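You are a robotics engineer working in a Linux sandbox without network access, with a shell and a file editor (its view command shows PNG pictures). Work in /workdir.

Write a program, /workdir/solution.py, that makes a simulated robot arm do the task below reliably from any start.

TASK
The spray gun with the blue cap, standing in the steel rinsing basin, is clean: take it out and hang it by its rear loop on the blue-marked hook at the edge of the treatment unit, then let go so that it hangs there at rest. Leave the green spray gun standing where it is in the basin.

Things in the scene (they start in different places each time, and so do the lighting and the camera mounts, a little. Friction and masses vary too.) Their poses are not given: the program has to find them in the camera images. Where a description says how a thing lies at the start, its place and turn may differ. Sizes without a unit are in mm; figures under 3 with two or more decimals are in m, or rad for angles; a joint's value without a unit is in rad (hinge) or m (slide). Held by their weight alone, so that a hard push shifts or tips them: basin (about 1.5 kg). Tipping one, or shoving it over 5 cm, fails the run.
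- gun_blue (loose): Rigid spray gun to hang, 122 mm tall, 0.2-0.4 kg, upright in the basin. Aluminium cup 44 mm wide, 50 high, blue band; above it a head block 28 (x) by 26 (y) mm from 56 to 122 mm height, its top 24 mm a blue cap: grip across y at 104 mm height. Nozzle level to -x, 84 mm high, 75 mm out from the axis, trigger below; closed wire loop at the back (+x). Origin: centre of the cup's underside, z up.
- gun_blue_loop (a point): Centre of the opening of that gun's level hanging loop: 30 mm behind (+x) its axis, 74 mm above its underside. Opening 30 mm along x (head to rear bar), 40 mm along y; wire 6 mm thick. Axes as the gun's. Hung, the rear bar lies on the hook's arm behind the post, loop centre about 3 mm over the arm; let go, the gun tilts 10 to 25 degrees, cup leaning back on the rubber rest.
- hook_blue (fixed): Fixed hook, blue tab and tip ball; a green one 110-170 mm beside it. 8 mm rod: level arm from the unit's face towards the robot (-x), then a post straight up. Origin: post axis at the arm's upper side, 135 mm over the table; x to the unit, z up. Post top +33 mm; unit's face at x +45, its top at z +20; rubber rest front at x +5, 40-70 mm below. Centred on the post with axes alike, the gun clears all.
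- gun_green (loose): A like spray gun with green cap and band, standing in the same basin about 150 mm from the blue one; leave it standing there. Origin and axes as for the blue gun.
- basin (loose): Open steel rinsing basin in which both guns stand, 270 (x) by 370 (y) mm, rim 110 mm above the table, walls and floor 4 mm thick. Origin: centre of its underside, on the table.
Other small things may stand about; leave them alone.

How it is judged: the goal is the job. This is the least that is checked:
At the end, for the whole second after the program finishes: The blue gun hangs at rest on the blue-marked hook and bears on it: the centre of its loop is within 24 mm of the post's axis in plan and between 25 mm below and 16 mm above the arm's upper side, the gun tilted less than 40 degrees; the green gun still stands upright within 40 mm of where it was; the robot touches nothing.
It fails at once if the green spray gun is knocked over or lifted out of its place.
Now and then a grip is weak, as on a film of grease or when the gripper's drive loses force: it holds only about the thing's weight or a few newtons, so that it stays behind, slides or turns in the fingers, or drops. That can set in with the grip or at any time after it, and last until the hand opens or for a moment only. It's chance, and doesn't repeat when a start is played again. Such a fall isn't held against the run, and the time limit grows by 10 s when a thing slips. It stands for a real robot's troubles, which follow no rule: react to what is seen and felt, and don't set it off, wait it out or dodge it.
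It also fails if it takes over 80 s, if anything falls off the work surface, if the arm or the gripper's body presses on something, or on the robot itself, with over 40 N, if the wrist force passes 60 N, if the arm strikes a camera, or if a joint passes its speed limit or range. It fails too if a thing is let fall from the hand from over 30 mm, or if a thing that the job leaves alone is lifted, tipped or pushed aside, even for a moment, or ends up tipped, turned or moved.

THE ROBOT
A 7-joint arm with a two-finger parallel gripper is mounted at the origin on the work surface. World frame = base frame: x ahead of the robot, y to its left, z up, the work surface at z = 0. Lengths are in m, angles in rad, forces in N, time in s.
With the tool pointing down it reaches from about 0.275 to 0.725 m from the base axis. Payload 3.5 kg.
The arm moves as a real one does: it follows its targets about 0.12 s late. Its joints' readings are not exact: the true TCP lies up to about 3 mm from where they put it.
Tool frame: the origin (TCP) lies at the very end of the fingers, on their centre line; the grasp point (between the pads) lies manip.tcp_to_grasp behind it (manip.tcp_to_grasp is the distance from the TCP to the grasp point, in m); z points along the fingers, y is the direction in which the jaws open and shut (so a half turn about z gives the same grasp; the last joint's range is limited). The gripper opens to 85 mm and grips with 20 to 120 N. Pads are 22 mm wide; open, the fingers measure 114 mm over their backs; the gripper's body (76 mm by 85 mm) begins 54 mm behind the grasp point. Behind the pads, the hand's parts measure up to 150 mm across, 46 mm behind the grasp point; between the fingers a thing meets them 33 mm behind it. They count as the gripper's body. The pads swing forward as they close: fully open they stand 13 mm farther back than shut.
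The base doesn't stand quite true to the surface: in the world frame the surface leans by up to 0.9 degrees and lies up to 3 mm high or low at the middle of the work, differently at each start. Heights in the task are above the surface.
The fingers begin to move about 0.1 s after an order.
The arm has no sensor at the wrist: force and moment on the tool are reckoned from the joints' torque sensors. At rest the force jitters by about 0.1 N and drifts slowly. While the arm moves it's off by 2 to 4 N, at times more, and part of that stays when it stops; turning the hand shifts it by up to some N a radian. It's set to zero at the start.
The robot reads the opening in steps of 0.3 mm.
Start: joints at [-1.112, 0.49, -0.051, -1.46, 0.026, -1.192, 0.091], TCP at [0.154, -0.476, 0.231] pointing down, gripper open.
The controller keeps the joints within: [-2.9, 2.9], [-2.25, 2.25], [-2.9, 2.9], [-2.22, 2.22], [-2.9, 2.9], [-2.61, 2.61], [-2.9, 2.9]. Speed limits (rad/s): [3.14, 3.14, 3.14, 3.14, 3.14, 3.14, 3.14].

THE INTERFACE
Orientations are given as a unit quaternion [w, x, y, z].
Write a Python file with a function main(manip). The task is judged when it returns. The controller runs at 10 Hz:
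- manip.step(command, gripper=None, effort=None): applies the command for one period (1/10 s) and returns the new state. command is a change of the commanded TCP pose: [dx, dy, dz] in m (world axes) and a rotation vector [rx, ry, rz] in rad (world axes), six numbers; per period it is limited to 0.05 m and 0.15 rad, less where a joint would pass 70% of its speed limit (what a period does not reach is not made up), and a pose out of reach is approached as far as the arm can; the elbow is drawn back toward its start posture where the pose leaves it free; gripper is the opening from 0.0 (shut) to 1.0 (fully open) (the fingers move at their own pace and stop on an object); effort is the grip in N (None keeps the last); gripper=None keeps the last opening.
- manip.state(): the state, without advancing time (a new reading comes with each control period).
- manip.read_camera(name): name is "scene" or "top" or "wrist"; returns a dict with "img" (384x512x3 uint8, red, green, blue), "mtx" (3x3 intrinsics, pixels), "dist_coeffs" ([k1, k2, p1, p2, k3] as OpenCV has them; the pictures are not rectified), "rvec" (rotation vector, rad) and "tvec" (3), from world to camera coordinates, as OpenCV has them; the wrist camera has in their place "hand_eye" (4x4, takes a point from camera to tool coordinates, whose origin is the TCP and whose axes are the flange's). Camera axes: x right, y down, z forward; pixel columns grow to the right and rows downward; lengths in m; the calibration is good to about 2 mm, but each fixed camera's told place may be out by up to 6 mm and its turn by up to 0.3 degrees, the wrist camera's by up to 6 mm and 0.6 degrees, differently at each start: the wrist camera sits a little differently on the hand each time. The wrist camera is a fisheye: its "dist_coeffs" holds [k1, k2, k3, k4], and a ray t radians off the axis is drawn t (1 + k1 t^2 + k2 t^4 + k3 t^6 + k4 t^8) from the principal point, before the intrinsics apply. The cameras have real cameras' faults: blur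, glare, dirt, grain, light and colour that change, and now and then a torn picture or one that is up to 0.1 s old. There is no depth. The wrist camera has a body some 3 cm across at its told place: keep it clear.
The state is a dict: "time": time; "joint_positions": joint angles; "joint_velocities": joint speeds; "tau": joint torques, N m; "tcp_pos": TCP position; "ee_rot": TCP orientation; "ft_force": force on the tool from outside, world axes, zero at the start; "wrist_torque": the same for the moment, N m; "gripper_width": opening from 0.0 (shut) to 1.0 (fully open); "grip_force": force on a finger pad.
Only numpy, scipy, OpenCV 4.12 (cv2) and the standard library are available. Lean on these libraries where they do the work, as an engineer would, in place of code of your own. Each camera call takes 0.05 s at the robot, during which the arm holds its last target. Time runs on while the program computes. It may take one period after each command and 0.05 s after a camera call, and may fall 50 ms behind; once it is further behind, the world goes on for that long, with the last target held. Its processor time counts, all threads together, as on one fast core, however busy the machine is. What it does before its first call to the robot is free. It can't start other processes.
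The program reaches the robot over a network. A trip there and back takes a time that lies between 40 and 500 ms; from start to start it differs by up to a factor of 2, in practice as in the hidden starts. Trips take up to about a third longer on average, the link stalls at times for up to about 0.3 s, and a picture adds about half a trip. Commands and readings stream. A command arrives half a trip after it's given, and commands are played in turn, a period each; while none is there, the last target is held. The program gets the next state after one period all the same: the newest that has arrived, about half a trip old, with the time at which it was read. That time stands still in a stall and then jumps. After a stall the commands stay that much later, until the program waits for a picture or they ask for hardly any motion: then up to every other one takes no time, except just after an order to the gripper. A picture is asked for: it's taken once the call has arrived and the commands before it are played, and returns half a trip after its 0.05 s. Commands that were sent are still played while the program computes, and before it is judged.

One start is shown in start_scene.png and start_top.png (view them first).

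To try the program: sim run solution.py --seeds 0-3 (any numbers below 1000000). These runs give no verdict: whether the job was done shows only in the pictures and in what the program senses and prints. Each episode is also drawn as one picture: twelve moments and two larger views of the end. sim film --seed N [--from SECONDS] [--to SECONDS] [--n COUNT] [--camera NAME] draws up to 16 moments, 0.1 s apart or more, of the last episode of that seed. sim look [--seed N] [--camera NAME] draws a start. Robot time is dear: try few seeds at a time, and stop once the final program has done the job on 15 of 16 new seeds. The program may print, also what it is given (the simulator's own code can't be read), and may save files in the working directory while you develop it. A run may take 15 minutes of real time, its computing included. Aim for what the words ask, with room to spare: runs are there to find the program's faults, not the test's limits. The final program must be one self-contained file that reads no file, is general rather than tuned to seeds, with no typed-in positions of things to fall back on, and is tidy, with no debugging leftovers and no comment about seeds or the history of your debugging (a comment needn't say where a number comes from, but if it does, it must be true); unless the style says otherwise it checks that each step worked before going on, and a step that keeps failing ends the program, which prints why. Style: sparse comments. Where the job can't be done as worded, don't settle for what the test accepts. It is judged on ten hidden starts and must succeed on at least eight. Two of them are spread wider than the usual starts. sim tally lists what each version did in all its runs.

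View /workdir/start_scene.png

View /workdir/start_top.png

```bash
cd /workdir; ls -la; sim --help; sim run --help; sim look --help; sim film --help; nproc; python3 -V
```

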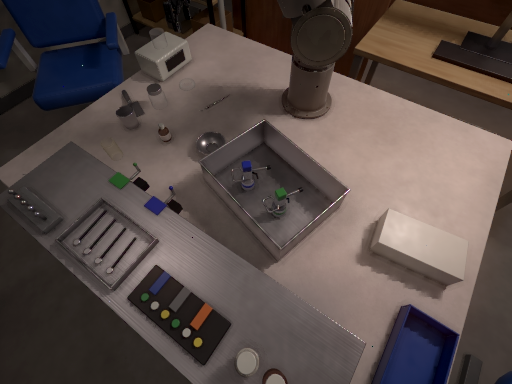

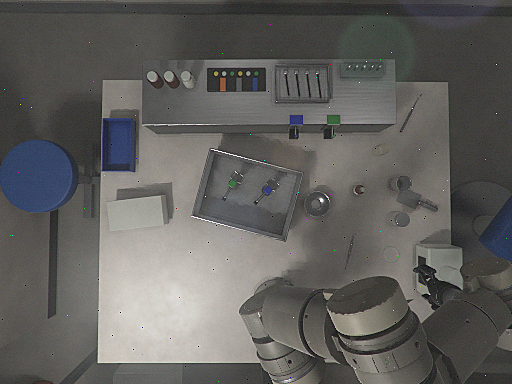

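```text
total 580
drwxr-xr-x  3 agent agent   4096 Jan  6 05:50 .
drwxr-xr-x 23 root  root    4096 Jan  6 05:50 ..
drwxr-xr-x  2 agent agent   4096 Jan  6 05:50 pics
-rw-r--r--  1 agent agent 227339 Jan  1  1970 start_scene.png
-rw-r--r--  1 agent agent 351068 Jan  1  1970 start_top.png
usage: sim [-h] {run,look,film,tally} ...

positional arguments:
  {run,look,film,tally}

options:
  -h, --help            show this help message and exit
usage: sim run [-h] [--seeds SEEDS] [--film] program

positional arguments:
  program

options:
  -h, --help     show this help message and exit
  --seeds SEEDS
  --film
usage: sim look [-h] [--seed SEED] [--camera CAMERA]

options:
  -h, --help       show this help message and exit
  --seed SEED
  --camera CAMERA
usage: sim film [-h] [--seed SEED] [--from START] [--to STOP] [--n N]
                [--camera CAMERA]

options:
  -h, --help       show this help message and exit
  --seed SEED
  --from START
  --to STOP
  --n N
  --camera CAMERA
4
Python 3.13.15
```

```bash
cd /workdir; for s in 1 2 3 4 5 6; do sim look --seed $s --camera top; done; sim look --seed 1 --camera wrist; ls pics; sim tally; python3 -c "import matplotlib" ; pip list 2>/dev/null
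```

```text
picture: /workdir/pics/look_1.png
picture: /workdir/pics/look_2.png
picture: /workdir/pics/look_3.png
picture: /workdir/pics/look_4.png
picture: /workdir/pics/look_5.png
picture: /workdir/pics/look_6.png
picture: /workdir/pics/look_7.png
look_1.png
look_2.png
look_3.png
look_4.png
look_5.png
look_6.png
look_7.png
no runs yet
Traceback (most recent call last):
  File "<string>", line 1, in <module>
    import matplotlib
ModuleNotFoundError: No module named 'matplotlib'
```

```bash
cd /workdir; python3 -c "
import cv2,numpy as np
im=[cv2.imread(f'pics/look_{i}.png') for i in range(1,8)]
print([i.shape for i in im])
cv2.imwrite('m.png',np.vstack([np.hstack(im[:3]),np.hstack(im[3:6])]))
"
```

View /workdir/m.png

View /workdir/pics/look_7.png

```text
[(384, 512, 3), (384, 512, 3), (384, 512, 3), (384, 512, 3), (384, 512, 3), (384, 512, 3), (384, 512, 3)]
```

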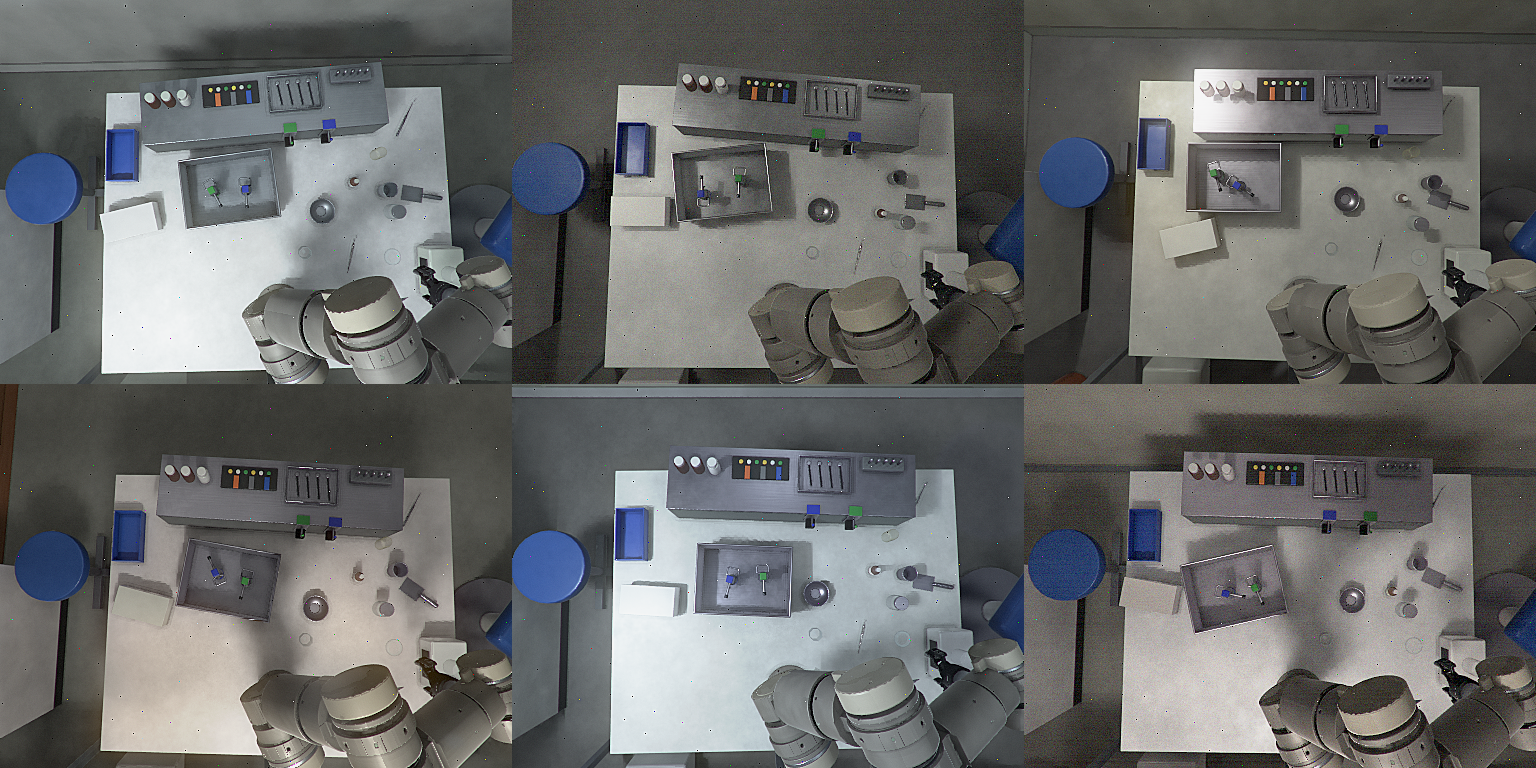

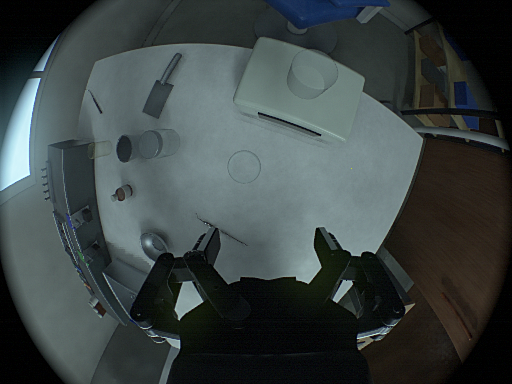

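```bash
cd /workdir; mkdir -p d; cat > probe.py <<'E'
import numpy as np, pickle, time
def main(m):
    np.set_printoptions(precision=4,suppress=True)
    s=m.state(); print(s, m.tcp_to_grasp, [a for a in dir(m) if a[0]!='_'])
    out={'s':s}
    for n in ('scene','top','wrist'):
        c=m.read_camera(n); out[n]=c
        print(n,{k:v for k,v in c.items() if k!='img'}, m.state()['time'])
    pickle.dump(out,open(f'd/p{int(time.time()*1000)}.pkl','wb'))
E
sim run probe.py --seeds 2; ls d pics
```

```text
seed 2: ran (2.55 s)
  peaks (forces smoothed over 0.04 s; joint_speed as a share of its limit): {'wrist_N': 0.06, 'joint_speed': 0.0}
  printed:
    {'time': 0.0, 'joint_positions': array([-1.1115,  0.4899, -0.0489, -1.4666,  0.0267, -1.1923,  0.0911]), 'joint_velocities': array([ 0.0042,  0.001 ,  0.0035, -0.003 ,  0.0022,  0.0012,  0.0003]), 'tau': array([ -0.8935, -74.723 ,  -7.6194,  23.0283,  -1.9883,   0.0114,
            -0.0085]), 'tcp_pos': array([ 0.1543, -0.4724,  0.229 ]), 'ee_rot': array([-0.0025,  0.8093, -0.5874, -0.0024]), 'ft_force': array([0., 0., 0.]), 'wrist_torque': array([ 0.0011,  0.0056, -0.0031]), 'grip_force': 0.0, 'gripper_width': 1.001592505854801} 0.0187 ['IKError', 'read_camera', 'state', 'step', 'tcp_to_grasp']
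    scene {'mtx': array([[264.2133,   0.    , 255.5   ],
           [  0.    , 264.2133, 191.5   ],
           [  0.    ,   0.    ,   1.    ]]), 'dist_coeffs': array([-0.0033,  0.0014,  0.    ,  0.    ,  0.    ]), 'rvec': array([ 1.2344,  2.5241, -0.7298]), 'tvec': array([ 0.2526, -0.3389,  1.1068])} 0.2833
    top {'mtx': array([[293.384,   0.   , 256.524],
           [  0.   , 293.432, 185.292],
           [  0.   ,   0.   ,   1.   ]]), 'dist_coeffs': array([-0.0328,  0.0366, -0.0002,  0.    , -0.0126]), 'rvec': array([ 2.2081, -2.175 ,  0.0956]), 'tvec': array([0.0727, 0.5224, 1.2339])} 0.7083
    wrist {'mtx': array([[171.12 ,   0.   , 265.436],
           [  0.   , 171.408, 194.084],
           [  0.   ,   0.   ,   1.   ]]), 'dist_coeffs': array([-0.0183, -0.0067,  0.0014, -0.0001]), 'hand_eye': array([[-0.0002, -0.9526, -0.3043,  0.0777],
           [ 1.    , -0.0003,  0.0001, -0.0047],
           [-0.0002, -0.3043,  0.9526, -0.1418],
           [ 0.    ,  0.    ,  0.    ,  1.    ]])} 1.125
1 run
d:
p1799214717044.pkl

pics:
look_1.png
look_2.png
look_3.png
look_4.png
look_5.png
look_6.png
look_7.png
```

```bash
cd /workdir; cat > probe.py <<'E'
import numpy as np, pickle, time
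def main(m):
    out={'s':m.state()}
    for n in ('scene','top','wrist'):
        out[n]=m.read_camera(n)
    print(out['wrist']['hand_eye'][:3,3], m.state()['time'])
    pickle.dump(out,open(f'd/p{int(time.time()*1000)}.pkl','wb'))
E
sim run probe.py --seeds 3-9; cat > v.py <<'E'
import pickle,glob,cv2,numpy as np
F=sorted(glob.glob('d/p*.pkl'))
ims=[pickle.load(open(f,'rb'))['scene']['img'][:,:,::-1] for f in F]
ims+= [ims[0]*0]
cv2.imwrite('m.png',np.vstack([np.hstack(ims[i:i+3]) for i in (0,3,6)]))
E
python3 v.py
```

View /workdir/m.png

```text
seed 3: ran (2.92 s)
  peaks (forces smoothed over 0.04 s; joint_speed as a share of its limit): {'wrist_N': 0.16, 'joint_speed': 0.0}
  printed:
    [ 0.07774015 -0.0046868  -0.14181199] 1.45
seed 4: ran (2.78 s)
  peaks (forces smoothed over 0.04 s; joint_speed as a share of its limit): {'wrist_N': 0.16, 'joint_speed': 0.0}
  printed:
    [ 0.07773902 -0.00469139 -0.14181133] 1.275
seed 5: ran (3.47 s)
  peaks (forces smoothed over 0.04 s; joint_speed as a share of its limit): {'wrist_N': 0.23, 'joint_speed': 0.0}
  printed:
    [ 0.0777388  -0.00468883 -0.14181224] 1.9583
seed 6: ran (2.7 s)
  peaks (forces smoothed over 0.04 s; joint_speed as a share of its limit): {'wrist_N': 0.06, 'joint_speed': 0.0}
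  printed:
    [ 0.07773989 -0.00468897 -0.14181149] 1.2833
seed 7: ran (3.44 s)
  peaks (forces smoothed over 0.04 s; joint_speed as a share of its limit): {'wrist_N': 0.05, 'joint_speed': 0.0}
  printed:
    [ 0.07774131 -0.0046949  -0.14180881] 1.925
seed 8: ran (2.83 s)
  peaks (forces smoothed over 0.04 s; joint_speed as a share of its limit): {'wrist_N': 0.16, 'joint_speed': 0.0}
  printed:
    [ 0.07774042 -0.00469234 -0.14181014] 1.375
seed 9: ran (3.36 s)
  peaks (forces smoothed over 0.04 s; joint_speed as a share of its limit): {'wrist_N': 0.06, 'joint_speed': 0.0}
  printed:
    [ 0.07773296 -0.00469206 -0.14181508] 1.8167
7 run
```

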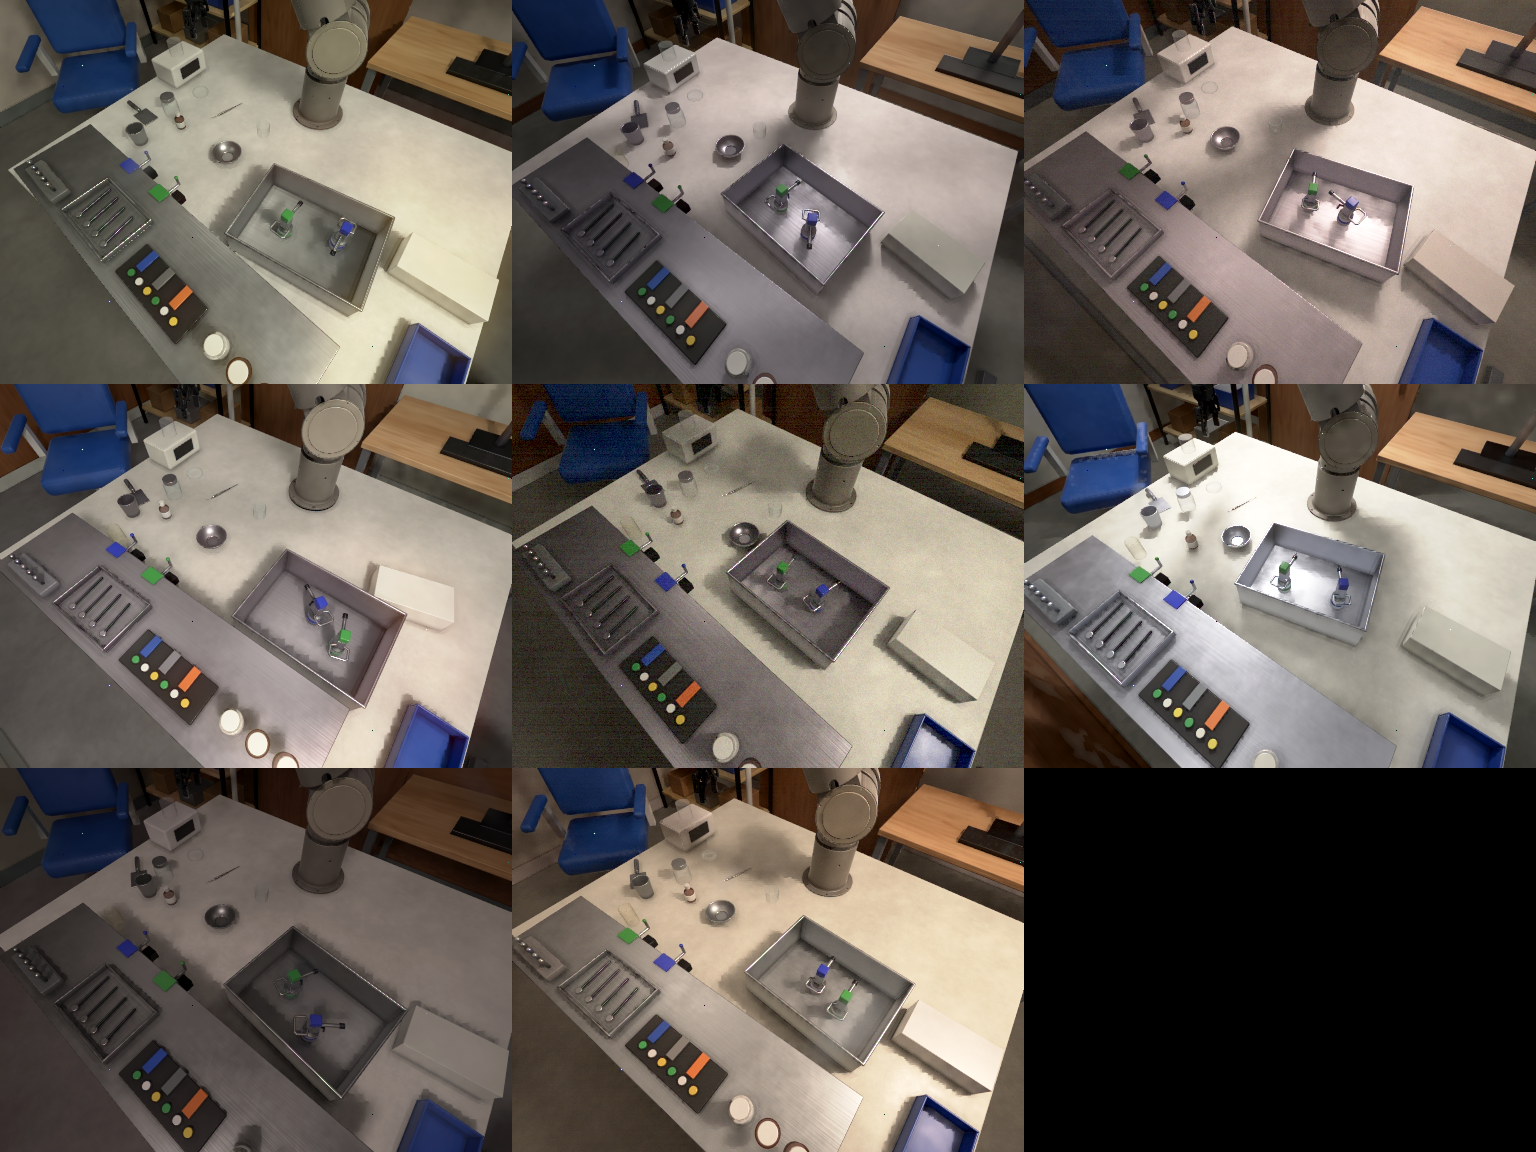

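```bash
cd /workdir; cat > lib.py <<'E'
import cv2
import numpy as np
from scipy.spatial.transform import Rotation as Rot

class View:
    def __init__(self, shot, state=None):
        self.img = shot["img"]
        self.K, self.D = np.array(shot["mtx"], float), np.array(shot["dist_coeffs"], float).ravel()
        self.fisheye = "hand_eye" in shot
        if self.fisheye:
            self.tool_R = quat_to_matrix(state["ee_rot"]); self.tool_p=np.array(state["tcp_pos"])
            he = np.array(shot["hand_eye"]); self.he=he
            self.R = self.tool_R @ he[:3, :3]
            self.c = self.tool_p + self.tool_R @ he[:3, 3]
        else:
            self.R = cv2.Rodrigues(np.array(shot["rvec"], float))[0].T
            self.c = -self.R @ np.ravel(shot["tvec"])
    def project(self, pts):
        p = ((np.reshape(pts, (-1, 3)) - self.c) @ self.R)[None]
        f = cv2.fisheye.projectPoints if self.fisheye else cv2.projectPoints
        return f(np.ascontiguousarray(p), np.zeros(3), np.zeros(3), self.K, self.D)[0].reshape(-1, 2)
    def rays(self, px):
        f = cv2.fisheye.undistortPoints if self.fisheye else cv2.undistortPoints
        n = f(np.array(px, float).reshape(-1, 1, 2), self.K, self.D).reshape(-1, 2)
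        d = np.c_[n, np.ones(len(n))] @ self.R.T
        return d / np.linalg.norm(d, axis=1, keepdims=True)
    def on_plane(self, px, z):
        d = self.rays(px)
        return self.c + d * ((z - self.c[2]) / d[:, 2:])

def quat_to_matrix(q):
    return Rot.from_quat(np.roll(q, -1)).as_matrix()

def colourness(img, colour):
    f = cv2.GaussianBlur(cv2.medianBlur(img,3).astype(np.float32), (0, 0), 0.7)
    grey=np.median(f[96:288:4,128:384:4].reshape(-1,3),axis=0)
    f = f*(grey.mean()/grey)
    r, g, b = f.transpose(2,0,1)
    if colour == "blue":
        return (b - np.maximum(r, g)) / (b + 20)
    return (g - np.maximum(r, b)) / (g + 20)

def blobs(view, colour, thr=0.17):
    m = (colourness(view.img, colour) > thr).astype(np.uint8)
    n, lab, st, cen = cv2.connectedComponentsWithStats(m)
    return [(cen[i], st[i, 4]) for i in range(1, n) if 12 <= st[i, 4] <= 500]

def triangulate(views, px):
    A, b = np.zeros((3, 3)), np.zeros(3)
    Ps=[]
    for v, p in zip(views, px):
        d = v.rays(p)[0]
        P = np.eye(3) - np.outer(d, d); Ps.append(P)
        A += P; b += P @ v.c
    x = np.linalg.solve(A, b)
    return x, max(np.linalg.norm(P @ (x - v.c)) for P, v in zip(Ps, views))
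E
cat > v.py <<'E'
import pickle,glob
from lib import *
np.set_printoptions(precision=3,suppress=True)
for f in sorted(glob.glob('d/p*.pkl')):
    d=pickle.load(open(f,'rb')); T,S=View(d['top']),View(d['scene'])
    print(f,T.c,S.c)
    for col in('blue','green'):
        for p,a in blobs(T,col):
            for q,b in blobs(S,col):
                x,e=triangulate([T,S],[p,q])
                if e<.012 and 0<x[2]<.25: print('  ',col,x,round(e,4),a,b)
E
python3 v.py
```

```text
d/p1799214717044.pkl [0.431 0.098 1.267] [0.843 0.342 0.759]
   blue [0.854 0.027 0.167] 0.0049 80 244
   blue [ 0.703 -0.245  0.152] 0.0049 133 197
   blue [0.477 0.348 0.127] 0.0021 66 163
   green [0.898 0.11  0.174] 0.0048 16 66
   green [0.893 0.02  0.17 ] 0.005 17 62
   green [ 0.712 -0.102  0.154] 0.0048 126 230
   green [0.539 0.205 0.121] 0.0026 49 127
d/p1799214785178.pkl [0.435 0.085 1.27 ] [0.848 0.362 0.756]
   blue [0.849 0.065 0.159] 0.001 73 251
   blue [ 0.701 -0.201  0.156] 0.002 128 214
   blue [0.501 0.266 0.12 ] 0.0008 59 124
   green [0.894 0.148 0.157] 0.0006 20 69
   green [0.889 0.058 0.161] 0.0001 15 65
   green [ 0.707 -0.077  0.154] 0.0015 123 231
   green [0.468 0.146 0.119] 0.0003 55 94
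d/p1799214785185.pkl [0.473 0.077 1.259] [0.836 0.336 0.762]
   blue [0.865 0.034 0.155] 0.001 68 257
   blue [ 0.726 -0.106  0.149] 0.0018 136 264
   blue [0.42  0.294 0.106] 0.0003 55 106
   green [0.907 0.12  0.156] 0.0018 17 70
   green [0.906 0.028 0.156] 0.0009 19 65
   green [ 0.725 -0.261  0.151] 0.0016 123 199
   green [0.444 0.18  0.113] 0.0 52 85
d/p1799214786050.pkl [0.428 0.089 1.265] [0.833 0.332 0.761]
   blue [0.843 0.027 0.16 ] 0.0026 77 249
   blue [ 0.712 -0.273  0.15 ] 0.0019 150 222
   blue [0.488 0.282 0.112] 0.0014 60 160
   blue [0.498 0.289 0.012] 0.0091 60 40
   green [0.882 0.114 0.165] 0.0025 16 62
   green [0.883 0.023 0.163] 0.0019 18 65
   green [ 0.709 -0.123  0.15 ] 0.0018 126 242
   green [0.535 0.376 0.113] 0.0019 44 146
d/p1799214786606.pkl [0.433 0.09  1.253] [0.832 0.322 0.758]
   blue [0.869 0.039 0.155] 0.0018 85 283
   blue [ 0.727 -0.091  0.149] 0.0022 144 262
   blue [0.465 0.235 0.117] 0.0003 64 139
   green [0.912 0.123 0.158] 0.0001 13 81
   green [0.908 0.034 0.159] 0.0016 14 77
   green [ 0.721 -0.253  0.149] 0.0031 126 216
   green [0.474 0.106 0.115] 0.002 44 111
d/p1799214792220.pkl [0.461 0.105 1.258] [0.863 0.344 0.728]
   blue [0.869 0.07  0.152] 0.0017 73 302
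   blue [ 0.734 -0.08   0.147] 0.0009 138 270
   blue [0.418 0.245 0.109] 0.001 55 131
   green [0.909 0.158 0.158] 0.0004 18 82
   green [0.909 0.066 0.157] 0.0004 15 69
   green [ 0.736 -0.218  0.151] 0.0016 120 200
   green [0.464 0.073 0.107] 0.0004 41 62
d/p1799214792417.pkl [0.41  0.07  1.247] [0.815 0.318 0.737]
   blue [0.861 0.086 0.166] 0.0006 70 330
   blue [ 0.714 -0.193  0.157] 0.0017 149 256
   blue [ 0.654 -0.188  0.164] 0.0012 13 14
   blue [0.57  0.305 0.121] 0.0018 61 187
   blue [0.586 0.318 0.026] 0.0051 61 13
   green [0.901 0.08  0.171] 0.0014 12 71
   green [ 0.72  -0.042  0.156] 0.0014 132 289
   green [ 0.661 -0.04   0.164] 0.0037 12 13
   green [0.498 0.197 0.118] 0.0027 51 138
d/p1799214793452.pkl [0.446 0.101 1.267] [0.841 0.355 0.737]
   blue [0.847 0.055 0.168] 0.0032 83 265
   blue [ 0.72  -0.082  0.161] 0.0036 141 258
   blue [0.464 0.245 0.128] 0.0022 59 134
   green [0.882 0.141 0.172] 0.0045 13 74
   green [0.887 0.051 0.168] 0.0044 14 65
   green [ 0.727 -0.232  0.16 ] 0.0038 118 199
   green [0.493 0.331 0.133] 0.0022 44 118
```

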